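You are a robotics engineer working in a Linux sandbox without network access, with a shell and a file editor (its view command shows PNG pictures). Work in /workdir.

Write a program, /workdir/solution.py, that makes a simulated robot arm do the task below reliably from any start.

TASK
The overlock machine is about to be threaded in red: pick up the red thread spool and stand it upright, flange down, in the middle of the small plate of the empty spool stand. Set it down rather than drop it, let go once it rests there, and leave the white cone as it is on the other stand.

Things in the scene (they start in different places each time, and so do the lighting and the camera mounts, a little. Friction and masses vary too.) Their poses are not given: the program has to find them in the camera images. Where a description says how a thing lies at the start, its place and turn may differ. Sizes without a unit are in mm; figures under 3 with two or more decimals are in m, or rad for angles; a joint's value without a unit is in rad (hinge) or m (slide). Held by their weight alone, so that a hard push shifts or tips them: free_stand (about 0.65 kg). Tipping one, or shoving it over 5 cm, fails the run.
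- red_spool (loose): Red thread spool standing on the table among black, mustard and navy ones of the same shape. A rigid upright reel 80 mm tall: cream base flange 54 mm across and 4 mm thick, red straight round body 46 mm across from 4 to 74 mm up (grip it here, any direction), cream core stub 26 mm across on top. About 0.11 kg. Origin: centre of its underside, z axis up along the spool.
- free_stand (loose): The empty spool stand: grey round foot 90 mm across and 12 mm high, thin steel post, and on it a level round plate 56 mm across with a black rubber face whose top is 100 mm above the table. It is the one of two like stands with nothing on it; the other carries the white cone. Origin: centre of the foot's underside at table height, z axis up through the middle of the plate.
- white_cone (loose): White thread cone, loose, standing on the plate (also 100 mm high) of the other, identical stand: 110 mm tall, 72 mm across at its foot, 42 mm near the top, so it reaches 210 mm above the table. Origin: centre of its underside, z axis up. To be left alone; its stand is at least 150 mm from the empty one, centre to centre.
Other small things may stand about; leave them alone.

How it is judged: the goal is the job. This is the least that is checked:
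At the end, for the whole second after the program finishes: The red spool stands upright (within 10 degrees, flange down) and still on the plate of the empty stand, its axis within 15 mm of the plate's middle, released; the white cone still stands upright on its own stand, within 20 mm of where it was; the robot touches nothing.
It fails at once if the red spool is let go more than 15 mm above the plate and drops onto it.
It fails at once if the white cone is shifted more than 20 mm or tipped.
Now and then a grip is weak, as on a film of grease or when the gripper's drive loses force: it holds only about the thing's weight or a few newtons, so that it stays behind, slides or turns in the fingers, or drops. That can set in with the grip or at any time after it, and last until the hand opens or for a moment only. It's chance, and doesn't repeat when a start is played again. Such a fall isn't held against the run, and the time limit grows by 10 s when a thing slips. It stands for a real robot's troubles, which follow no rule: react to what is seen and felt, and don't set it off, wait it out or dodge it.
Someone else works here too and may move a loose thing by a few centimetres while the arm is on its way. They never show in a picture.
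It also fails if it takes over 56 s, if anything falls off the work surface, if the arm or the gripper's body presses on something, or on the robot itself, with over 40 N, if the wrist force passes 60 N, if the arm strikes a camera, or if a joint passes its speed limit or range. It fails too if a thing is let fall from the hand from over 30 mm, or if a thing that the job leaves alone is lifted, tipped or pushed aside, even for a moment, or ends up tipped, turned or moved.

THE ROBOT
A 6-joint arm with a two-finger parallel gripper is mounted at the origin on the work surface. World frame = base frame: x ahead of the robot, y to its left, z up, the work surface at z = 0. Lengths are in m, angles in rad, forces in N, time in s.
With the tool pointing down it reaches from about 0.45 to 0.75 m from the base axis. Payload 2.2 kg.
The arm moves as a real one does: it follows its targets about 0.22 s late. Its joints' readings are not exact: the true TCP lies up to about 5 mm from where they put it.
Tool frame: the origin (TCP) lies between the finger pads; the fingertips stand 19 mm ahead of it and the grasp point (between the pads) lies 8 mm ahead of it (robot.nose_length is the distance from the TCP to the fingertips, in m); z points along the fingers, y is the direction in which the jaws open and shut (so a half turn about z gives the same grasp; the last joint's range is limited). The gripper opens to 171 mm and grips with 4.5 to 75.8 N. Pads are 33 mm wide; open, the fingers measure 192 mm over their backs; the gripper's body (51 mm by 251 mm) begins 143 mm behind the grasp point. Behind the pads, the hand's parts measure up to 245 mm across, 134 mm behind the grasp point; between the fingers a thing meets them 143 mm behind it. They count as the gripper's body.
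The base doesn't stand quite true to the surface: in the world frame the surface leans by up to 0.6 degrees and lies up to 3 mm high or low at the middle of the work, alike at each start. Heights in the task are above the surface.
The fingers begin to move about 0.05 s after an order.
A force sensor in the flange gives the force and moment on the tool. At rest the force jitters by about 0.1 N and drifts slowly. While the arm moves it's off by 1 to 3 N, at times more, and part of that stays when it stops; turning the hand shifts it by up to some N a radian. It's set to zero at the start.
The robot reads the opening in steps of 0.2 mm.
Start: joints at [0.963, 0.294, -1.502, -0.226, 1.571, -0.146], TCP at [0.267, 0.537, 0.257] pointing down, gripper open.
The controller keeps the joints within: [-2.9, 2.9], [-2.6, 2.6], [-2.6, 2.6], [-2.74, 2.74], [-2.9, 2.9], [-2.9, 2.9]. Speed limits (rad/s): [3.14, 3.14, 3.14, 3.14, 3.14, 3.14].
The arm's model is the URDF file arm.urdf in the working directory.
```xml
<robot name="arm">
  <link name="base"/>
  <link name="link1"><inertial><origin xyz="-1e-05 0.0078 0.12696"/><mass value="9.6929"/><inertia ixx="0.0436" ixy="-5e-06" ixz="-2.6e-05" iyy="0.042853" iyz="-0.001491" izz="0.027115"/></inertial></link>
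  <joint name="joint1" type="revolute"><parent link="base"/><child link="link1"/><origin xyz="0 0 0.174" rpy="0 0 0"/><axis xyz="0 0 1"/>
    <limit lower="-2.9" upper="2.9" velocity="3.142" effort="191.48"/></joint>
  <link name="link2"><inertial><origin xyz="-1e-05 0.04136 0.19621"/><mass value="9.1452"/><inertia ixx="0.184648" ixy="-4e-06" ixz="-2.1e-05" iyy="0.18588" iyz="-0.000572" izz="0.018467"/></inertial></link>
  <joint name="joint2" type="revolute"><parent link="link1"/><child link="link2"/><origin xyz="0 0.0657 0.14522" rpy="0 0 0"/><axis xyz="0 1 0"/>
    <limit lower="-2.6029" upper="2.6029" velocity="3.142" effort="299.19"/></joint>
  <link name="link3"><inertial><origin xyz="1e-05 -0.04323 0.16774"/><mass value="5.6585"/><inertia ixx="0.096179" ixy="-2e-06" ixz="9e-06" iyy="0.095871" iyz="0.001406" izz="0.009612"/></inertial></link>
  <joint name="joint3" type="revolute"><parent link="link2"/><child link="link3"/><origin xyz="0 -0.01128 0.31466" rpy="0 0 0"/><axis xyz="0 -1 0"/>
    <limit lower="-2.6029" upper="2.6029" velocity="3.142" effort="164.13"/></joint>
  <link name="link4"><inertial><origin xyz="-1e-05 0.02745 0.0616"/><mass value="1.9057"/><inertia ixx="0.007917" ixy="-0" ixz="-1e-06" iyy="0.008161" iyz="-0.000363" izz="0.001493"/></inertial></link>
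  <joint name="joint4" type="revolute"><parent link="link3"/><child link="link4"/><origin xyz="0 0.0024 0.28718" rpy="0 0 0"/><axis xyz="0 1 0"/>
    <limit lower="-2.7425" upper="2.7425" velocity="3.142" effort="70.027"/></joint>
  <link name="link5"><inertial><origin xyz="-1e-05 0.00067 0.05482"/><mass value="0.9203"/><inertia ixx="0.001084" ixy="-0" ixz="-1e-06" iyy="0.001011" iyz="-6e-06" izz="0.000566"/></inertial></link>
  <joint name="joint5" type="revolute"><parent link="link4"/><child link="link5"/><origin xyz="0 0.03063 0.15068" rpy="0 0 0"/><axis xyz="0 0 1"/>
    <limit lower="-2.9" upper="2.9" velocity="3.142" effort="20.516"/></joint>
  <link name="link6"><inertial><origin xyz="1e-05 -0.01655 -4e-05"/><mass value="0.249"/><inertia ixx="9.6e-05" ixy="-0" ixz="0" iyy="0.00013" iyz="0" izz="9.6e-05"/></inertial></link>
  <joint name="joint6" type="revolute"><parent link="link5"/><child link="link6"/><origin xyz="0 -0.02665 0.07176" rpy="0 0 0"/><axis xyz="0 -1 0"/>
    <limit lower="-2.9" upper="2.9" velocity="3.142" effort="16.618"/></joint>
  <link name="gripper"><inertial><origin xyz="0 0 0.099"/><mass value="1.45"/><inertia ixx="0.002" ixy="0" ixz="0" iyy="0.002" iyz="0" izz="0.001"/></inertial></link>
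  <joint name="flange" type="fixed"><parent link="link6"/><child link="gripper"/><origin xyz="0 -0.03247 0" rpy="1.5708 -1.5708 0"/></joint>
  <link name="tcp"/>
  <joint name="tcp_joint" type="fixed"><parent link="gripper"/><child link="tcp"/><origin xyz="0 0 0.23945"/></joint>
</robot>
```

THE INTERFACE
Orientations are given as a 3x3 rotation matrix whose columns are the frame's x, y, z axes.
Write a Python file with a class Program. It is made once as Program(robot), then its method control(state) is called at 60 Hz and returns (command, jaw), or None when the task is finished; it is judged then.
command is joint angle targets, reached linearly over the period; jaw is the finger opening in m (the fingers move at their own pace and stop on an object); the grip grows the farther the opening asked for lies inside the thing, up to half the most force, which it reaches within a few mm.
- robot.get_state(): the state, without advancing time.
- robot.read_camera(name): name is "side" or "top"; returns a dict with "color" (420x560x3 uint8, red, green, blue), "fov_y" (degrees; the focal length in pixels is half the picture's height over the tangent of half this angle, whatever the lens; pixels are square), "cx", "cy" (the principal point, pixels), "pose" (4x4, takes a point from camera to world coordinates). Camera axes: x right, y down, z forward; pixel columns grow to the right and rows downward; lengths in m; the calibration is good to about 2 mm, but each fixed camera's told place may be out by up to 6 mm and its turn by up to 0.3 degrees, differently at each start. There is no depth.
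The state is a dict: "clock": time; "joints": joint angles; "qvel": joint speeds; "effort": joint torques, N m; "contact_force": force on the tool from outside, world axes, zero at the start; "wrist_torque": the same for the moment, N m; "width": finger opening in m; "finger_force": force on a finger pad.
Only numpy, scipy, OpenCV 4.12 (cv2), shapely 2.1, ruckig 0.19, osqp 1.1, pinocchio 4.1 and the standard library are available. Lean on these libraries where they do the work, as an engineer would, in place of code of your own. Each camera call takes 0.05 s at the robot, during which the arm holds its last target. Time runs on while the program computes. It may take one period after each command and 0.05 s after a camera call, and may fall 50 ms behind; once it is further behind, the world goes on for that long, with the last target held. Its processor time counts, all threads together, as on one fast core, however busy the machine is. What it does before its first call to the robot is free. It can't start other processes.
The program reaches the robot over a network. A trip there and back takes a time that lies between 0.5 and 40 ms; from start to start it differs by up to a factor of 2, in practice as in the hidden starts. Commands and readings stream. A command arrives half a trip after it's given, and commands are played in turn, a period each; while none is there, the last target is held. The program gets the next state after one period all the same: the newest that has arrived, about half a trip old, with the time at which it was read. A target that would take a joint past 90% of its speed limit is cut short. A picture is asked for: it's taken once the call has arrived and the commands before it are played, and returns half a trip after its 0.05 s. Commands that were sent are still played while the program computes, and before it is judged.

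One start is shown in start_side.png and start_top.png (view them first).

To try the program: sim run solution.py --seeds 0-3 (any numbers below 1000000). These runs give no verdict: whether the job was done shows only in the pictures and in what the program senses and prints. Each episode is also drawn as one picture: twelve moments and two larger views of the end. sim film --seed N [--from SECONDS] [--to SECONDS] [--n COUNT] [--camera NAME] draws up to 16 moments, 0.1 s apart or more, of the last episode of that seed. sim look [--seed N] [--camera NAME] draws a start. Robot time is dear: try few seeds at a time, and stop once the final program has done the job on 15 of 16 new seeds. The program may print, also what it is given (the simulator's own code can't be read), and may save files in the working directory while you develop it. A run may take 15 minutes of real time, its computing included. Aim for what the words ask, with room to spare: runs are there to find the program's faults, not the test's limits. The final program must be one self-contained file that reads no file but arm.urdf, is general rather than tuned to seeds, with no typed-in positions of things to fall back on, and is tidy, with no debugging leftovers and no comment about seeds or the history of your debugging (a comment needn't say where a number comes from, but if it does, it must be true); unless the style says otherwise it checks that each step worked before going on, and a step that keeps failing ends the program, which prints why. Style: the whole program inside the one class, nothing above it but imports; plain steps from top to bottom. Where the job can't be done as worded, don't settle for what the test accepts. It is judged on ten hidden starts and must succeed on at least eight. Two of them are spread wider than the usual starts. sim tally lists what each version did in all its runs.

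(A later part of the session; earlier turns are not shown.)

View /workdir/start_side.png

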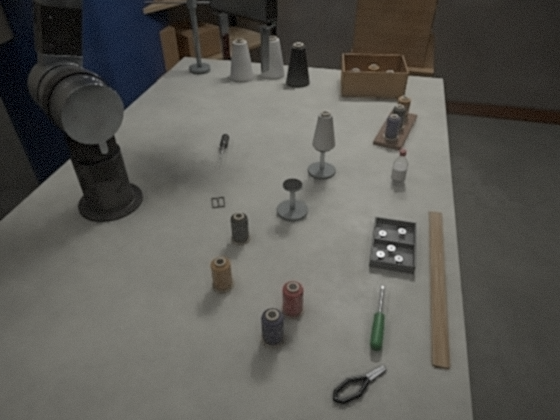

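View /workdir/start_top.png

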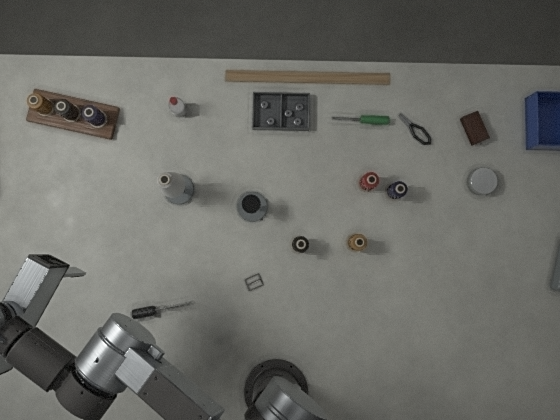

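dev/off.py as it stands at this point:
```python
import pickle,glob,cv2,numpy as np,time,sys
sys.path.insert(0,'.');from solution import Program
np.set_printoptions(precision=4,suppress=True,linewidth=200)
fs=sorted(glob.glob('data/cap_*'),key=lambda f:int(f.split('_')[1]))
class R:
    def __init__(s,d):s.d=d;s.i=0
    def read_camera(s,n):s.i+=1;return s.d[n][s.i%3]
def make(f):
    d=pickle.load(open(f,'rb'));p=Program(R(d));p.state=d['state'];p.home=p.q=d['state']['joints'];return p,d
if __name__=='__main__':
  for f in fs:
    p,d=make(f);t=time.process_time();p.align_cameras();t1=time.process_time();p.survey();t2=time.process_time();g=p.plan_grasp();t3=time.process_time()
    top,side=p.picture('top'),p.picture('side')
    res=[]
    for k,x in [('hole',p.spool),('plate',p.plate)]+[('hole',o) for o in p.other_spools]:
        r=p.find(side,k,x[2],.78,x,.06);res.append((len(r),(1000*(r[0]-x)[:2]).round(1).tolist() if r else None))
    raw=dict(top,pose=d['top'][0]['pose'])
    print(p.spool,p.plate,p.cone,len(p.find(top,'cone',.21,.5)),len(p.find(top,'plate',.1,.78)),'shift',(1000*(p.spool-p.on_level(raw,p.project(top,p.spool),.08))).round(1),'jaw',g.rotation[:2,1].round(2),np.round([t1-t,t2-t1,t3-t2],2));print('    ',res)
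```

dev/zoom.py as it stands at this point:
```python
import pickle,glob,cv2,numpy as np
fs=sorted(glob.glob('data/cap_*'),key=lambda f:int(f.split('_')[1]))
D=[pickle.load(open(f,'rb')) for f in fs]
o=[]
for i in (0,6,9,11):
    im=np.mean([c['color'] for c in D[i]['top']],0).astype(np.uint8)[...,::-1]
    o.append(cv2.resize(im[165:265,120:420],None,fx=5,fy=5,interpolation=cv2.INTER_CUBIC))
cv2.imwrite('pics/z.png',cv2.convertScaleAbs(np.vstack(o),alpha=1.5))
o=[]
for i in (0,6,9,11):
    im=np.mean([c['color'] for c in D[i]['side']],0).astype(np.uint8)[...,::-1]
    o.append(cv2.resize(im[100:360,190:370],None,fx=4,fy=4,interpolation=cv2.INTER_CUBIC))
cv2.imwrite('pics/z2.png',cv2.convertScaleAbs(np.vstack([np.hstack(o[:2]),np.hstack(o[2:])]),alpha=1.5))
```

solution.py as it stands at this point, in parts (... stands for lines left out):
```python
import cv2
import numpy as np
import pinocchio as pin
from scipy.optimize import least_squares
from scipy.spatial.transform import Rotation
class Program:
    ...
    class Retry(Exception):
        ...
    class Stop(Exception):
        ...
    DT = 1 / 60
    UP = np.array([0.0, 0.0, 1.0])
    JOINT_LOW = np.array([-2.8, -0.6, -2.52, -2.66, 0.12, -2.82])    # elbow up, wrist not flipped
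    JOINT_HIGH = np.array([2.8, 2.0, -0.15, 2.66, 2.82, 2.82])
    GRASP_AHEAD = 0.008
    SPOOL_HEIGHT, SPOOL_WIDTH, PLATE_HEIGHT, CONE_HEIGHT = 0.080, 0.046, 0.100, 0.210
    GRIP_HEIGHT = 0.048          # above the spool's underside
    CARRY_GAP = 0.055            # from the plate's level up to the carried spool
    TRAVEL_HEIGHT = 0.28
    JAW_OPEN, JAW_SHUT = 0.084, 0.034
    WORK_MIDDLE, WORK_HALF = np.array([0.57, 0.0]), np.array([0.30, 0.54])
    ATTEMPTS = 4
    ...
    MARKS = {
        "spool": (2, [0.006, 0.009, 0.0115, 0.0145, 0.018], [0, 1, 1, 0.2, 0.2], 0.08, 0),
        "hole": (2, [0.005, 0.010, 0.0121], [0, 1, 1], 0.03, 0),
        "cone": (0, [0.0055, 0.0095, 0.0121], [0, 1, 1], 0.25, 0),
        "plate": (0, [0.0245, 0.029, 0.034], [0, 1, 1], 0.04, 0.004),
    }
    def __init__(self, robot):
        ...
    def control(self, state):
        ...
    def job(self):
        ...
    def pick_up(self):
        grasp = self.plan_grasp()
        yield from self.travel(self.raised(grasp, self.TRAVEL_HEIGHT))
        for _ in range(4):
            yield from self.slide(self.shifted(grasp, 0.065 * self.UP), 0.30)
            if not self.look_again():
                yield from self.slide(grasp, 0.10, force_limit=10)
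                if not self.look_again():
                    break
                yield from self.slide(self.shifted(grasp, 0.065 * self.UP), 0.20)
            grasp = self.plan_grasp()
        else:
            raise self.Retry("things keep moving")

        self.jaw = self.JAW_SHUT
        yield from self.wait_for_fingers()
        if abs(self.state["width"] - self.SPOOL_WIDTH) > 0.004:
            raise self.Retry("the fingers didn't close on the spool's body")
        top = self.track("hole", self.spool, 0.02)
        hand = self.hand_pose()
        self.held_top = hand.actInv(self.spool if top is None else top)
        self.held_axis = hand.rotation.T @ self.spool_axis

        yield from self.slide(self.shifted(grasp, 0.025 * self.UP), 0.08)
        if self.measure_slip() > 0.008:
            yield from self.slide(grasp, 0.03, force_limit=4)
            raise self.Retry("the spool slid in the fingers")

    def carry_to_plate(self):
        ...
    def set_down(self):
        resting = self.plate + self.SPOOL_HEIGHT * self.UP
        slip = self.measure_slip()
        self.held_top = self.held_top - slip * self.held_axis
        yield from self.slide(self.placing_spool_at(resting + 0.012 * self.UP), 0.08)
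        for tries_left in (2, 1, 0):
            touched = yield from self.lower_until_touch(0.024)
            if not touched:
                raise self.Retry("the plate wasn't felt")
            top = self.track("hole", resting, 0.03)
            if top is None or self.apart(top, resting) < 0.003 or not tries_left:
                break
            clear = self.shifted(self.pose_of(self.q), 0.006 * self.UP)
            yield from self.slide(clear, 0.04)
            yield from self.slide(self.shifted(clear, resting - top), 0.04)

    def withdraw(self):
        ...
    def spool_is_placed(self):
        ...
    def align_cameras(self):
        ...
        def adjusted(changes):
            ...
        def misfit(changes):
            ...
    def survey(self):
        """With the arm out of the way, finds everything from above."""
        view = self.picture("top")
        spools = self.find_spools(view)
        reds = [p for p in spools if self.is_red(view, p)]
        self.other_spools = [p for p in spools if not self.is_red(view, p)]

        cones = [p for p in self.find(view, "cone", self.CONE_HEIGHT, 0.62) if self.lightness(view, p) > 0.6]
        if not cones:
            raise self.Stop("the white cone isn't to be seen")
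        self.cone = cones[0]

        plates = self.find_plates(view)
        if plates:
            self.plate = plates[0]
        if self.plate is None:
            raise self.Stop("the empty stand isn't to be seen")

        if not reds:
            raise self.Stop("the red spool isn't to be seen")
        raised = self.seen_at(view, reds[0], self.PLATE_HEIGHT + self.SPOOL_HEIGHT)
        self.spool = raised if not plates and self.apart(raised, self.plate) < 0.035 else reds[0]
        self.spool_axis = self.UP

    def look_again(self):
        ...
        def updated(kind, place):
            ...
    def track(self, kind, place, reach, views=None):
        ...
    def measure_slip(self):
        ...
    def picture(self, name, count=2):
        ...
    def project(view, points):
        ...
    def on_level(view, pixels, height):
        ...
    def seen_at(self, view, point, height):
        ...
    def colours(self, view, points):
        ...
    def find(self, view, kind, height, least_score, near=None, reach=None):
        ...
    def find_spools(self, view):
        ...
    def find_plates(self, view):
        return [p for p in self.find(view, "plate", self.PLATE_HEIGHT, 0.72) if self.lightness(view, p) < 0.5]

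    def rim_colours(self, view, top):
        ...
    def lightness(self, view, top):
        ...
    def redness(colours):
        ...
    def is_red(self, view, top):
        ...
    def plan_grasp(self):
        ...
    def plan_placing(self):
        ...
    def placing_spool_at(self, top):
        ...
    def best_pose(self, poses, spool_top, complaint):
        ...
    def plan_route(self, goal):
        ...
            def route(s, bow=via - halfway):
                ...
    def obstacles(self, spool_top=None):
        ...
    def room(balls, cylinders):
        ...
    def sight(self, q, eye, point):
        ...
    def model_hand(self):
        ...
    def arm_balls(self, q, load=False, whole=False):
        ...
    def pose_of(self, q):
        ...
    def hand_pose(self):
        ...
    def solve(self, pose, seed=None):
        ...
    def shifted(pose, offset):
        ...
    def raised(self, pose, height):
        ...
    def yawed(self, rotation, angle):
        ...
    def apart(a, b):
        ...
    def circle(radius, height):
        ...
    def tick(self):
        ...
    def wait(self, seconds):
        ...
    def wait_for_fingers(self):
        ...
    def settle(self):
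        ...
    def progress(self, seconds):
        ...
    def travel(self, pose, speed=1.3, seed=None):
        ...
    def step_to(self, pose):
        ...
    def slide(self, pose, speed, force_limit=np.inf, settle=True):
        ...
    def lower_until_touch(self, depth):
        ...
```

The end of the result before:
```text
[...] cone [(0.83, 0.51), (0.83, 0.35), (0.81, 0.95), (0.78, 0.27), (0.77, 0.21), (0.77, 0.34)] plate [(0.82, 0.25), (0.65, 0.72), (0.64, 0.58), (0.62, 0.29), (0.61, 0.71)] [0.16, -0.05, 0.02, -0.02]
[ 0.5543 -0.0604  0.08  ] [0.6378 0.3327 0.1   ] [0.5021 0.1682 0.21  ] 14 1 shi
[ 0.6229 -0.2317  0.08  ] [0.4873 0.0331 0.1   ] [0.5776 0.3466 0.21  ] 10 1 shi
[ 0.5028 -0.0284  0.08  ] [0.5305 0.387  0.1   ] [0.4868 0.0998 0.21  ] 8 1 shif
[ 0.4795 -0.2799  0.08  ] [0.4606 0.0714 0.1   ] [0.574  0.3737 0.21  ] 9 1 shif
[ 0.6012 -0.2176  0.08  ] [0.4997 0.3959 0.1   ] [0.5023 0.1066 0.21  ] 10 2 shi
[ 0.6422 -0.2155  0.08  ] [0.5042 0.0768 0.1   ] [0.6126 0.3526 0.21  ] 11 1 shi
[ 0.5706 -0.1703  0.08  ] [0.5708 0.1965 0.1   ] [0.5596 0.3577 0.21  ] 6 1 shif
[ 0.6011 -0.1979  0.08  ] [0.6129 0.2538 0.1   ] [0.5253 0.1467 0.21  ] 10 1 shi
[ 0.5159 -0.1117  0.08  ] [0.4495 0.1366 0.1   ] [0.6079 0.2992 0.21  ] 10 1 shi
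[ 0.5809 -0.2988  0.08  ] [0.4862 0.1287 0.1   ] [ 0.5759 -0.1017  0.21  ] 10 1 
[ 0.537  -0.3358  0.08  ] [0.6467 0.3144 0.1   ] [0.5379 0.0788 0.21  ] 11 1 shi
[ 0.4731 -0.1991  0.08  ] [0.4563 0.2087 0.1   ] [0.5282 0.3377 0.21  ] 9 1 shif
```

```bash
cd /workdir; python3 - <<'E'
s=open('solution.py').read()
s=s.replace('''        cones = [p for p in self.find(view, "cone", self.CONE_HEIGHT, 0.62) if self.lightness(view, p) > 0.6]
''','''        cones = [p for p in self.find(view, "cone", self.CONE_HEIGHT, 0.64)
                 if all(self.apart(self.seen_at(view, p, s[2]), s) > 0.02 for s in spools)]
''').replace("self.cone = cones[0]","self.cone = max(cones, key=lambda p: self.lightness(view, p))")
s=s.replace("self.PLATE_HEIGHT, 0.72) if self.lightness(view, p) < 0.5]","self.PLATE_HEIGHT, 0.75) if self.lightness(view, p) < 0.55]")
open('solution.py','w').write(s)
E
cat > dev/wrap.txt <<'E'


import pickle, os, time, inspect
np.set_printoptions(precision=4, suppress=True, linewidth=200)
Base = Program
class Program(Base):
    DROP = None
    def __init__(s, robot):
        s.log=[]; s.pics=[]; s.t=0
        Base.__init__(s, robot)
    def say(s,*a): print("%5.2f"%s.state["clock"],*a)
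    def control(s, st):
        try: r=Base.control(s,st)
        except Exception:
            s.dump(); raise
        if r is None: s.dump()
        else:
            s.log.append((st,r[0],r[1],s.phase()))
            r=s.meddle(r)
        return r
    def meddle(s,r): return r
    def phase(s):
        g=s.steps;n=[]
        while g is not None: n.append(g.__name__); g=g.gi_yieldfrom
        return "/".join(n[1:4])
    def dump(s):
        s.say("END spool",s.spool,"plate",s.plate,"off mm",None if s.spool is None else (1000*(s.spool-s.plate)[:2]).round(1))
        name="/workdir/data/run_%d_%d.pkl"%(time.time(),os.getpid()); print(name)
        pickle.dump((s.log,s.pics),open(name,"wb"))
    def picture(s,name,*a):
        v=Base.picture(s,name,*a); s.pics.append((s.state["clock"],name,dict(v,image=v["image"].round().astype(np.uint8)),s.q.copy())); return v
    def survey(s):
        Base.survey(s); s.say("survey",s.spool,s.spool_axis,s.plate,s.cone,len(s.other_spools))
    def look_again(s):
        a=s.spool,s.plate; s.quiet=True; s.miss=[]; r=Base.look_again(s); s.quiet=False
        if r or s.miss: s.say("look moved=",r,"missed",s.miss,(s.spool-a[0])[:2],(s.plate-a[1])[:2])
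        return r
    quiet=False
    def track(s,kind,place,*a,**k):
        r=Base.track(s,kind,place,*a,**k)
        if not s.quiet:
            who=inspect.currentframe().f_back.f_code.co_name
            if who!="measure_slip" or r is None: s.say("track",who,None if r is None else (1000*(r-place)[:2]).round(1))
        elif r is None and (place is s.spool or place is s.plate): s.miss.append(kind)
        return r
    def measure_slip(s,*a):
        r=Base.measure_slip(s,*a); s.say("slip mm",None if r is None else round(1000*r,1),"w",round(s.state["width"],4),"f",round(s.state["finger_force"],1)); return r
    def lower_until_touch(s,*a):
        z=s.pose_of(s.q).translation[2]; r=yield from Base.lower_until_touch(s,*a); s.say("touch",r,"after mm",round(1000*(z-s.pose_of(s.q).translation[2]),1)); return r
E
cat > dev/go.sh <<'E'
#!/bin/bash
cd /workdir; cat solution.py dev/wrap.txt $2 > dev/logged.py; sim run dev/logged.py --seeds $1 $3
E
chmod +x dev/go.sh; python3 dev/off.py | grep shift | cut -c1-80; dev/go.sh 0-1
```

```text
[ 0.5543 -0.0604  0.08  ] [0.6378 0.3327 0.1   ] [0.5021 0.1682 0.21  ] 14 1 shi
[ 0.6229 -0.2317  0.08  ] [0.4873 0.0331 0.1   ] [0.5776 0.3466 0.21  ] 10 1 shi
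[ 0.5028 -0.0284  0.08  ] [0.5305 0.387  0.1   ] [0.4868 0.0998 0.21  ] 8 1 shif
[ 0.4795 -0.2799  0.08  ] [0.4606 0.0714 0.1   ] [0.574  0.3737 0.21  ] 9 1 shif
[ 0.6012 -0.2176  0.08  ] [0.4997 0.3959 0.1   ] [0.5023 0.1066 0.21  ] 10 2 shi
[ 0.6422 -0.2155  0.08  ] [0.5042 0.0768 0.1   ] [0.6126 0.3526 0.21  ] 11 1 shi
[ 0.5706 -0.1703  0.08  ] [0.5708 0.1965 0.1   ] [0.5596 0.3577 0.21  ] 6 1 shif
[ 0.6011 -0.1979  0.08  ] [0.6129 0.2538 0.1   ] [0.5253 0.1467 0.21  ] 10 1 shi
[ 0.5159 -0.1117  0.08  ] [0.4495 0.1366 0.1   ] [0.6079 0.2992 0.21  ] 10 1 shi
[ 0.5809 -0.2988  0.08  ] [0.4862 0.1287 0.1   ] [0.5636 0.3327 0.21  ] 10 1 shi
[ 0.537  -0.3358  0.08  ] [0.6467 0.3144 0.1   ] [0.5379 0.0788 0.21  ] 11 1 shi
[ 0.4731 -0.1991  0.08  ] [0.4563 0.2087 0.1   ] [0.5282 0.3377 0.21  ] 9 1 shif
seed 0: ran (23.12 s, 0.23 s of it while the program computed)
  peaks (forces smoothed over 0.04 s; joint_speed as a share of its limit): {'wrist_N': 9.47, 'joint_speed': 0.4}
  printed:
     0.00 survey [ 0.4795 -0.2798  0.08  ] [0. 0. 1.] [0.4606 0.0715 0.1   ] [0.5741 0.3738 0.21  ] 3
     7.58 track pick_up [2.4 2.7]
     8.77 slip mm -0.4 w 0.0455 f 37.9
    13.79 track measure_slip None
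    13.79 slip mm 0.0 w 0.0455 f 37.9
    18.03 touch True after mm 13.1
    18.03 track set_down None
    21.58 survey [0.4604 0.0736 0.18  ] [0. 0. 1.] [0.4606 0.0715 0.1   ] [0.574  0.3738 0.21  ] 3
    The red spool stands on the plate.
    21.58 END spool [0.4604 0.0736 0.18  ] plate [0.4606 0.0715 0.1   ] off mm [-0.2  2.2]
    /workdir/data/run_1799215113_5017.pkl
seed 1: ran (25.41 s, 0.23 s of it while the program computed)
  peaks (forces smoothed over 0.04 s; joint_speed as a share of its limit): {'wrist_N': 7.79, 'joint_speed': 0.63}
  printed:
     0.00 survey [ 0.5543 -0.0604  0.08  ] [0. 0. 1.] [0.6379 0.3327 0.1   ] [0.5022 0.1683 0.21  ] 3
     7.01 track pick_up [2.9 3.7]
     8.21 slip mm -0.9 w 0.0455 f 37.9
    12.49 track measure_slip None
    12.49 slip mm 0.0 w 0.0455 f 37.9
    16.81 touch True after mm 13.6
    16.81 track set_down [-1.4  2.7]
    20.41 touch True after mm 6.1
    20.41 track set_down [-0.2 -0.2]
    23.88 survey [0.6376 0.3325 0.18  ] [0. 0. 1.] [0.6379 0.3327 0.1   ] [0.5021 0.1683 0.21  ] 3
    The red spool stands on the plate.
    23.88 END spool [0.6376 0.3325 0.18  ] plate [0.6379 0.3327 0.1   ] off mm [-0.3 -0.2]
    /workdir/data/run_1799215116_5019.pkl
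seed 0 drawn, picture: /workdir/pics/film_14_0.png
seed 1 drawn, picture: /workdir/pics/film_14_1.png
2 run
```

View /workdir/pics/film_14_0.png

```bash
cd /workdir; cat > dev/log.py <<'E'
import sys;sys.path.insert(0,'dev')
from off import *
f=sys.argv[1];log,pics=pickle.load(open(f,'rb'));p=Program(None)
t0,t1,k=(float(a) for a in sys.argv[2:5])
for st,q,j,ph in log[::int(k)]:
    if t0<=st['clock']<=t1:
        a=p.pose_of(q);b=p.pose_of(st['joints'])
        print('%5.2f'%st['clock'],a.translation.round(4),(1000*(b.translation-a.translation)).round(1),st['contact_force'].round(1),round(st['width'],4),round(st['finger_force'],1),ph)
ims=[cv2.putText(cv2.resize(np.ascontiguousarray(v['image'][40:380,130:430,::-1]),None,fx=1.5,fy=1.5),'%.1f'%t,(5,20),0,.7,(0,255,0)) for t,n,v,q in pics if n=='side'][1:13]
ims+=[0*ims[0]]*(-len(ims)%4)
cv2.imwrite('pics/z.png',cv2.convertScaleAbs(np.vstack([np.hstack(ims[i:i+4]) for i in range(0,len(ims),4)]),alpha=1.4))
E
python3 dev/log.py data/run_1799215113_5017.pkl 0 30 10
```

View /workdir/pics/z.png

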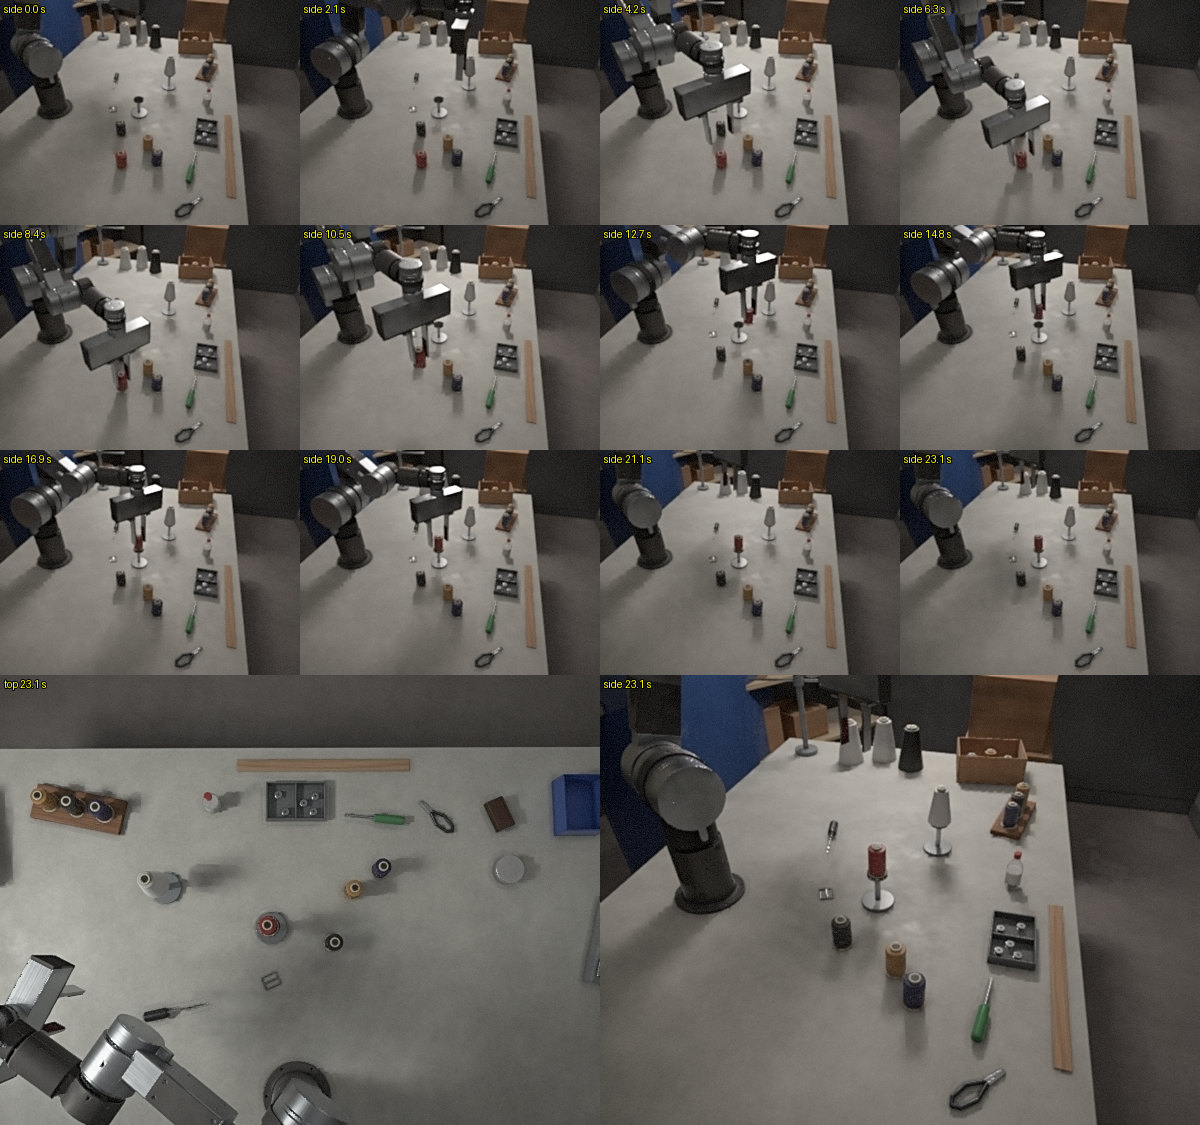

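```text
 0.00 [0.2643 0.5326 0.2432] [-0.  0. -0.] [0. 0. 0.] 0.1714 0.0 pick_up/travel/tick
 0.70 [0.2676 0.5308 0.2433] [-3.5  1.6 -0.5] [-0.8 -0.3 -0.1] 0.1636 0.0 pick_up/travel/tick
 0.87 [0.2847 0.521  0.2442] [-19.3   9.9  -2. ] [-0.9  0.1 -0.4] 0.143 0.0 pick_up/travel/tick
 1.03 [0.3213 0.4972 0.246 ] [-43.8  27.4  -2.6] [-1.4  1.6  0.4] 0.1219 0.0 pick_up/travel/tick
 1.20 [0.3759 0.4538 0.2488] [-69.6  53.2  -3.9] [-0.2  2.1 -1. ] 0.1008 0.0 pick_up/travel/tick
 1.37 [0.4401 0.3862 0.2526] [-87.3  86.7  -5.4] [-0.7  3.5 -1.5] 0.085 0.0 pick_up/travel/tick
 1.53 [0.5012 0.2939 0.2571] [-88.6 123.4  -6.5] [-0.6  2.1 -1.1] 0.0841 0.0 pick_up/travel/tick
 1.70 [0.5464 0.1826 0.2618] [-70.9 154.6  -7.1] [ 2.4  0.5 -0.4] 0.0839 0.0 pick_up/travel/tick
 1.87 [0.5674 0.064  0.2665] [-39.1 171.2  -7.1] [ 4.5 -0.5 -0.8] 0.0839 0.0 pick_up/travel/tick
 2.03 [ 0.5641 -0.0478  0.2708] [ -3.6 168.1  -6.6] [ 6.  -2.   0.2] 0.0839 0.0 pick_up/travel/tick
 2.20 [ 0.544  -0.141   0.2744] [ 24.3 146.6  -5.7] [ 3.1 -4.2 -0.4] 0.0839 0.0 pick_up/travel/tick
 2.37 [ 0.518  -0.2095  0.2771] [ 37.7 113.5  -4.4] [ 3.9 -6.3 -1. ] 0.0839 0.0 pick_up/travel/tick
 2.53 [ 0.4959 -0.2526  0.2788] [36.  76.9 -3. ] [ 1.3 -7.3  0.2] 0.0839 0.0 pick_up/travel/tick
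 2.70 [ 0.4833 -0.2738  0.2797] [24.3 43.3 -1.6] [ 3.3 -6.9 -1.5] 0.0839 0.0 pick_up/travel/tick
 2.87 [ 0.4796 -0.2796  0.28  ] [10.5 17.5 -0.5] [ 3.  -8.5 -0. ] 0.0839 0.0 pick_up/travel/tick
 3.03 [ 0.4795 -0.2798  0.28  ] [ 2.8  4.7 -0. ] [ 4.1 -7.4 -0.3] 0.0839 0.0 pick_up/travel/settle
 3.20 [ 0.4795 -0.2798  0.28  ] [ 0.9  1.6 -0.1] [ 3.5 -7.4 -0.4] 0.0839 0.0 pick_up/travel/settle
 3.37 [ 0.4795 -0.2798  0.28  ] [ 0.4  0.8 -0.1] [ 3.2 -7.5  0. ] 0.0839 0.0 pick_up/travel/settle
 3.53 [ 0.4795 -0.2798  0.2763] [0.2 0.3 3.7] [ 3.  -6.2 -0.1] 0.0839 0.0 pick_up/slide/step_to
 3.70 [ 0.4795 -0.2798  0.2535] [ 0.2  0.  24.9] [ 3.1 -6.7  0.2] 0.0839 0.0 pick_up/slide/step_to
 3.87 [ 0.4795 -0.2798  0.2111] [ 0.9 -0.6 52.9] [ 3.4 -6.6  0.5] 0.0839 0.0 pick_up/slide/step_to
 4.03 [ 0.4795 -0.2798  0.1633] [ 1.4 -1.  67. ] [ 2.7 -6.8  1.4] 0.0839 0.0 pick_up/slide/step_to
 4.20 [ 0.4795 -0.2798  0.1277] [ 1.2 -0.9 57.6] [ 4.1 -7.5  0.8] 0.0839 0.0 pick_up/slide/step_to
 4.37 [ 0.4795 -0.2798  0.1137] [ 0.1 -0.1 30.7] [ 2.6 -7.  -1.6] 0.0839 0.0 pick_up/slide/step_to
 4.53 [ 0.4795 -0.2798  0.113 ] [-0.8  0.6  7.9] [ 3.6 -6.6 -1.3] 0.0839 0.0 pick_up/slide/settle
 4.70 [ 0.4795 -0.2798  0.113 ] [ 0.1 -0.2  2.4] [ 3.1 -6.7  0.2] 0.0839 0.0 pick_up/slide/settle
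 4.87 [ 0.4795 -0.2798  0.113 ] [ 0.5 -0.4  1.5] [ 3.1 -7.3 -0.1] 0.0839 0.0 pick_up/slide/settle
 5.24 [ 0.4795 -0.2798  0.1123] [ 0.1 -0.1  0.9] [ 2.9 -7.3  0.1] 0.0839 0.0 pick_up/slide/step_to
 5.41 [ 0.4795 -0.2798  0.1069] [ 0.2 -0.2  5.9] [ 3.1 -7.   0.3] 0.0839 0.0 pick_up/slide/step_to
 5.58 [ 0.4795 -0.2798  0.0953] [ 0.3 -0.3 14.1] [ 3.5 -6.9  0.3] 0.0839 0.0 pick_up/slide/step_to
 5.74 [ 0.4795 -0.2798  0.0797] [ 0.2 -0.2 20.4] [ 3.8 -6.9  1.2] 0.0839 0.0 pick_up/slide/step_to
 5.91 [ 0.4795 -0.2798  0.0643] [ 0.1 -0.1 21.8] [ 3.5 -7.5  0.5] 0.0839 0.0 pick_up/slide/step_to
 6.08 [ 0.4795 -0.2798  0.0532] [-0.1  0.1 17.5] [ 3.4 -6.2 -0.4] 0.0839 0.0 pick_up/slide/step_to
 6.24 [ 0.4795 -0.2798  0.0485] [-0.2  0.1  9.7] [ 2.8 -7.  -0.8] 0.0839 0.0 pick_up/slide/step_to
 6.41 [ 0.4795 -0.2798  0.048 ] [-0.1  0.1  3.2] [ 3.6 -7.3 -0.1] 0.0839 0.0 pick_up/slide/settle
 6.58 [ 0.4795 -0.2798  0.048 ] [ 0.2 -0.2  1.1] [ 3.1 -6.9  0. ] 0.0839 0.0 pick_up/slide/settle
 6.74 [ 0.4795 -0.2798  0.048 ] [ 0.2 -0.2  0.6] [ 3.1 -6.4  0.1] 0.0839 0.0 pick_up/slide/settle
 7.12 [ 0.4795 -0.2798  0.048 ] [ 0.  -0.1  0.1] [ 2.9 -6.4 -0. ] 0.0835 0.0 pick_up/wait_for_fingers/wait
 7.28 [ 0.4795 -0.2798  0.048 ] [ 0. -0.  0.] [ 3.2 -6.2  0. ] 0.0662 0.0 pick_up/wait_for_fingers/wait
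 7.45 [ 0.4795 -0.2798  0.048 ] [ 0. -0.  0.] [ 3.8 -7.  -0.4] 0.0455 38.9 pick_up/wait_for_fingers/wait
 7.75 [ 0.4795 -0.2798  0.0481] [ 0.   0.  -0.1] [ 4.  -6.6 -0.5] 0.0455 37.9 pick_up/slide/step_to
 7.92 [ 0.4795 -0.2798  0.0543] [ 0.   0.  -6.3] [ 4.  -6.3 -0.3] 0.0455 37.9 pick_up/slide/step_to
 8.08 [ 0.4795 -0.2798  0.0667] [ -1.7   1.4 -17.1] [ 3.7 -6.  -2.4] 0.0455 37.9 pick_up/slide/step_to
 8.25 [ 0.4795 -0.2798  0.0729] [ -0.1   0.1 -11.4] [ 3.3 -7.8 -1. ] 0.0455 37.9 pick_up/slide/step_to
 8.42 [ 0.4795 -0.2798  0.073 ] [ 0.5 -0.4 -2.5] [ 2.9 -7.  -0.9] 0.0455 37.9 pick_up/slide/settle
 8.58 [ 0.4795 -0.2798  0.073 ] [-0.1  0.2 -1. ] [ 3.6 -6.6 -1.9] 0.0455 37.9 pick_up/slide/settle
 8.75 [ 0.4795 -0.2798  0.073 ] [-0.2  0.2 -0.6] [ 3.6 -6.9 -1.9] 0.0455 37.9 pick_up/slide/settle
 9.05 [ 0.4795 -0.2798  0.0755] [-0.1  0.1 -2.6] [ 3.2 -7.4 -1.8] 0.0455 37.9 carry_to_plate/slide/step_to
 9.22 [ 0.4795 -0.2798  0.0888] [ -0.4   0.4 -14.8] [ 3.1 -7.6 -2. ] 0.0455 37.9 carry_to_plate/slide/step_to
 9.38 [ 0.4795 -0.2798  0.1143] [ -0.6   0.5 -31.3] [ 3.5 -6.9 -3. ] 0.0455 37.9 carry_to_plate/slide/step_to
 9.55 [ 0.4795 -0.2798  0.1461] [ -0.2   0.2 -42.8] [ 3.1 -6.8 -2.5] 0.0455 37.9 carry_to_plate/slide/step_to
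 9.72 [ 0.4795 -0.2798  0.1757] [  0.3  -0.2 -43.7] [ 3.1 -7.1 -2.5] 0.0455 37.9 carry_to_plate/slide/step_to
 9.88 [ 0.4795 -0.2798  0.1955] [  0.8  -0.6 -33. ] [ 2.8 -7.8 -1.3] 0.0455 37.9 carry_to_plate/slide/step_to
10.05 [ 0.4795 -0.2798  0.2027] [  0.8  -0.6 -16. ] [ 3.4 -5.7 -0.8] 0.0455 37.9 carry_to_plate/slide/step_to
10.22 [ 0.4795 -0.2798  0.203 ] [ 0.6 -0.4 -3.8] [ 3.1 -7.6 -1.2] 0.0455 37.9 carry_to_plate/slide/settle
10.38 [ 0.4795 -0.2798  0.203 ] [-0.3  0.3 -1.8] [ 3.2 -7.2 -1.5] 0.0455 37.9 carry_to_plate/slide/settle
10.55 [ 0.4795 -0.2798  0.203 ] [-0.2  0.2 -0.9] [ 3.4 -6.7 -1.5] 0.0455 37.9 carry_to_plate/slide/settle
10.93 [ 0.4799 -0.2794  0.203 ] [-0.5 -0.4 -0.1] [ 3.3 -6.7 -1.3] 0.0455 37.9 carry_to_plate/travel/tick
11.09 [ 0.4841 -0.2755  0.203 ] [-4.5 -4.2  0.1] [ 3.1 -7.2 -1.6] 0.0455 37.9 carry_to_plate/travel/tick
11.26 [ 0.4946 -0.2651  0.203 ] [-11.9 -12.3   1. ] [ 2.1 -8.1 -1.2] 0.0455 37.9 carry_to_plate/travel/tick
11.43 [ 0.5112 -0.2459  0.203 ] [-20.7 -23.5   0.2] [ 3.2 -8.6 -2.7] 0.0455 37.9 carry_to_plate/travel/tick
11.59 [ 0.5307 -0.2166  0.2031] [-26.3 -37.4  -0.1] [ 2.5 -7.3 -0.5] 0.0455 37.9 carry_to_plate/travel/tick
11.76 [ 0.5483 -0.1776  0.2037] [-26.  -51.6  -0.7] [ 2.9 -8.7 -0.4] 0.0455 37.9 carry_to_plate/travel/tick
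11.93 [ 0.559  -0.1318  0.2049] [-18.4 -63.2  -1.8] [ 4.1 -8.6 -0.9] 0.0455 37.9 carry_to_plate/travel/tick
12.09 [ 0.5591 -0.0836  0.2067] [ -4.8 -69.   -3.2] [ 4.9 -7.4 -1.9] 0.0455 37.9 carry_to_plate/travel/tick
12.26 [ 0.5483 -0.0381  0.2086] [ 11.1 -67.6  -3.3] [ 3.6 -6.  -1.8] 0.0455 37.9 carry_to_plate/travel/tick
12.43 [0.5291 0.0003 0.2094] [ 24.3 -59.3  -2.4] [ 4.5 -6.4 -1.7] 0.0455 37.9 carry_to_plate/travel/tick
12.59 [0.5062 0.0296 0.2088] [ 32.2 -47.2   0.1] [ 3.4 -5.9 -1.4] 0.0455 37.9 carry_to_plate/travel/tick
12.76 [0.4849 0.0496 0.2069] [ 32.8 -33.8   2.6] [ 3.7 -6.3 -1. ] 0.0455 37.9 carry_to_plate/travel/tick
12.93 [0.4692 0.0615 0.2048] [ 26.9 -21.4   3.9] [ 4.1 -7.2 -1.7] 0.0455 37.9 carry_to_plate/travel/tick
13.09 [0.4607 0.0672 0.2035] [ 17.3 -11.4   3.6] [ 3.2 -6.4 -1.9] 0.0455 37.9 carry_to_plate/travel/tick
13.26 [0.4583 0.0687 0.2031] [ 7.8 -4.6  2. ] [ 2.8 -7.1 -1.9] 0.0455 37.9 carry_to_plate/travel/tick
13.43 [0.4583 0.0688 0.203 ] [ 2.4 -1.4  0.7] [ 2.8 -6.1 -1.2] 0.0455 37.9 carry_to_plate/travel/settle
13.59 [0.4583 0.0688 0.203 ] [ 0.7 -0.6  0.1] [ 3.6 -7.  -1.3] 0.0455 37.9 carry_to_plate/travel/settle
13.76 [0.4583 0.0688 0.203 ] [ 0.3 -0.2 -0. ] [ 3.9 -7.4 -1.7] 0.0455 37.9 carry_to_plate/travel/settle
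14.27 [0.4583 0.0688 0.202 ] [ 0. -0.  1.] [ 3.1 -7.1 -1.1] 0.0455 37.9 set_down/slide/step_to
14.43 [0.4582 0.0688 0.1957] [ 0.3 -0.1  7.3] [ 3.6 -7.7 -1.5] 0.0455 37.9 set_down/slide/step_to
14.60 [0.4582 0.0688 0.1841] [ 0.6 -0.1 14.8] [ 3.7 -7.1 -0.9] 0.0455 37.9 set_down/slide/step_to
14.77 [0.4581 0.0689 0.1716] [ 0.3 -0.1 17.3] [ 3.9 -6.3 -0.1] 0.0455 37.9 set_down/slide/step_to
14.93 [0.4581 0.0689 0.1629] [-0.  -0.1 14. ] [ 3.6 -6.7 -1.5] 0.0455 37.9 set_down/slide/step_to
15.10 [0.458  0.069  0.1601] [-0.2 -0.1  6.7] [ 3.1 -6.4 -0.9] 0.0455 37.9 set_down/slide/step_to
15.27 [0.458  0.069  0.1601] [-0.1 -0.   1.8] [ 3.4 -7.3 -1.2] 0.0455 37.9 set_down/slide/settle
15.43 [0.458  0.069  0.1601] [ 0.3 -0.   0.8] [ 3.3 -7.4 -1.5] 0.0455 37.9 set_down/slide/settle
15.60 [0.458  0.069  0.1601] [ 0.2 -0.   0.4] [ 3.4 -7.9 -1.3] 0.0455 37.9 set_down/slide/settle
15.77 [0.458  0.069  0.1586] [0.1 0.  1.7] [ 3.9 -7.3 -1.2] 0.0455 37.9 set_down/lower_until_touch/lower_until_touch
15.93 [0.458  0.069  0.1569] [0.1 0.  2.3] [ 3.6 -6.1 -1.4] 0.0455 37.9 set_down/lower_until_touch/lower_until_touch
16.10 [0.458  0.069  0.1552] [-0.   0.   2.4] [ 3.7 -6.5 -1. ] 0.0455 37.9 set_down/lower_until_touch/lower_until_touch
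16.27 [0.458  0.069  0.1536] [0.  0.  2.4] [ 3.4 -7.2 -0.5] 0.0455 37.9 set_down/lower_until_touch/lower_until_touch
16.43 [0.458  0.069  0.1519] [0.  0.  2.4] [ 3.  -7.4 -1. ] 0.0455 37.9 set_down/lower_until_touch/lower_until_touch
16.60 [0.458  0.069  0.1502] [0.  0.  2.5] [ 3.7 -6.7 -1. ] 0.0455 37.9 set_down/lower_until_touch/lower_until_touch
16.77 [0.458  0.069  0.1486] [0.  0.  2.5] [ 3.2 -6.8 -1.7] 0.0455 37.9 set_down/lower_until_touch/lower_until_touch
16.93 [0.458  0.069  0.1469] [0.  0.  2.5] [ 4.1 -7.7 -1.3] 0.0455 37.9 set_down/lower_until_touch/lower_until_touch
17.10 [0.458  0.069  0.1452] [0.  0.  2.5] [ 3.9 -6.8 -0.5] 0.0455 37.9 set_down/lower_until_touch/lower_until_touch
17.27 [0.458 0.069 0.145] [ 1.  -0.1  2.1] [ 0.9 -7.2  5.8] 0.0455 37.9 set_down/lower_until_touch/lower_until_touch
17.43 [0.458  0.069  0.1465] [ 1.8 -0.1  0.6] [ 0.5 -7.7  8.6] 0.0455 37.9 set_down/lower_until_touch/lower_until_touch
17.60 [0.458  0.069  0.1469] [ 1.6 -0.1  0.2] [ 2.9 -7.8  5.7] 0.0455 37.9 set_down/lower_until_touch/lower_until_touch
17.77 [0.458  0.069  0.1469] [ 1.1 -0.   0.3] [ 4.7 -7.   2.8] 0.0455 37.9 set_down/lower_until_touch/lower_until_touch
17.93 [0.458  0.069  0.1469] [ 0.5 -0.   0.2] [ 5.5 -6.6  3.4] 0.0455 37.9 set_down/lower_until_touch/lower_until_touch
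18.23 [0.458  0.069  0.1469] [ 0.3 -0.   0.2] [ 5.8 -7.   4.1] 0.0455 37.9 withdraw/wait_for_fingers/wait
18.40 [0.458  0.069  0.1469] [-1.2  0.1 -1. ] [ 4.3 -7.2  0.9] 0.0613 0.0 withdraw/wait_for_fingers/wait
18.57 [0.458  0.069  0.1469] [-1.3  0.1 -1.1] [ 4.  -6.7  1. ] 0.081 0.0 withdraw/wait_for_fingers/wait
18.73 [0.458  0.069  0.1469] [-1.4  0.1 -1.2] [ 3.1 -6.6  0. ] 0.0839 0.0 withdraw/wait_for_fingers/wait
18.90 [0.458  0.069  0.1487] [-1.4  0.1 -3. ] [ 4.2 -7.5 -0.2] 0.0839 0.0 withdraw/slide/step_to
19.07 [0.458  0.069  0.1711] [ -2.1   0.1 -25. ] [ 3.5 -7.7 -1.3] 0.0839 0.0 withdraw/slide/step_to
19.23 [0.458  0.069  0.2159] [ -2.2   0.1 -55.9] [ 2.3 -6.5 -1.5] 0.0839 0.0 withdraw/slide/step_to
19.40 [0.458  0.069  0.2593] [ -0.6   0.1 -64.4] [ 3.2 -7.7 -2.2] 0.0839 0.0 withdraw/slide/step_to
19.57 [0.458  0.069  0.2789] [  1.5   0.  -40.2] [ 3.7 -7.5  0.3] 0.0839 0.0 withdraw/slide/step_to
19.73 [0.4582 0.0697 0.28  ] [  1.4  -0.8 -11.7] [ 3.3 -6.5  1.4] 0.0839 0.0 withdraw/travel/tick
19.90 [0.4602 0.0862 0.2798] [ -2.1 -16.7  -3.1] [ 3.3 -7.5  0. ] 0.0839 0.0 withdraw/travel/tick
20.07 [0.4626 0.1356 0.2787] [ -3.3 -55.5   0.4] [ 4.1 -8.5 -0.5] 0.0839 0.0 withdraw/travel/tick
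20.23 [0.4549 0.2187 0.2755] [   6.5 -103.2    2.9] [ 3.1 -8.9 -1. ] 0.0839 0.0 withdraw/travel/tick
20.40 [0.4247 0.3211 0.269 ] [  34.8 -138.8    7.4] [ 4.7 -6.7  0.6] 0.0839 0.0 withdraw/travel/tick
20.57 [0.3717 0.4177 0.2598] [  69.1 -143.5   11.2] [ 5.  -3.4 -0.2] 0.0839 0.0 withdraw/travel/tick
20.73 [0.3144 0.4872 0.2508] [  84.9 -115.4   11.6] [ 1.8 -0.6 -1.3] 0.0839 0.0 withdraw/travel/tick
20.90 [0.2759 0.5231 0.2449] [ 68.  -70.8   7.6] [ 0.8  1.1 -2. ] 0.0839 0.0 withdraw/travel/tick
21.07 [0.2644 0.5325 0.2432] [ 31.7 -29.9   1.4] [0.1 1.  0.5] 0.0839 0.0 withdraw/travel/tick
21.23 [0.2643 0.5326 0.2432] [ 7.2 -8.3 -2.4] [-0.5  0.4 -1. ] 0.0839 0.0 withdraw/travel/settle
21.40 [0.2643 0.5326 0.2432] [ 2.2 -2.3 -0.7] [ 0.3  0.8 -0. ] 0.0839 0.0 withdraw/travel/settle
21.57 [0.2643 0.5326 0.2432] [ 1.1 -1.  -0.1] [ 0.2  0.7 -1.4] 0.0839 0.0 withdraw/travel/settle
```

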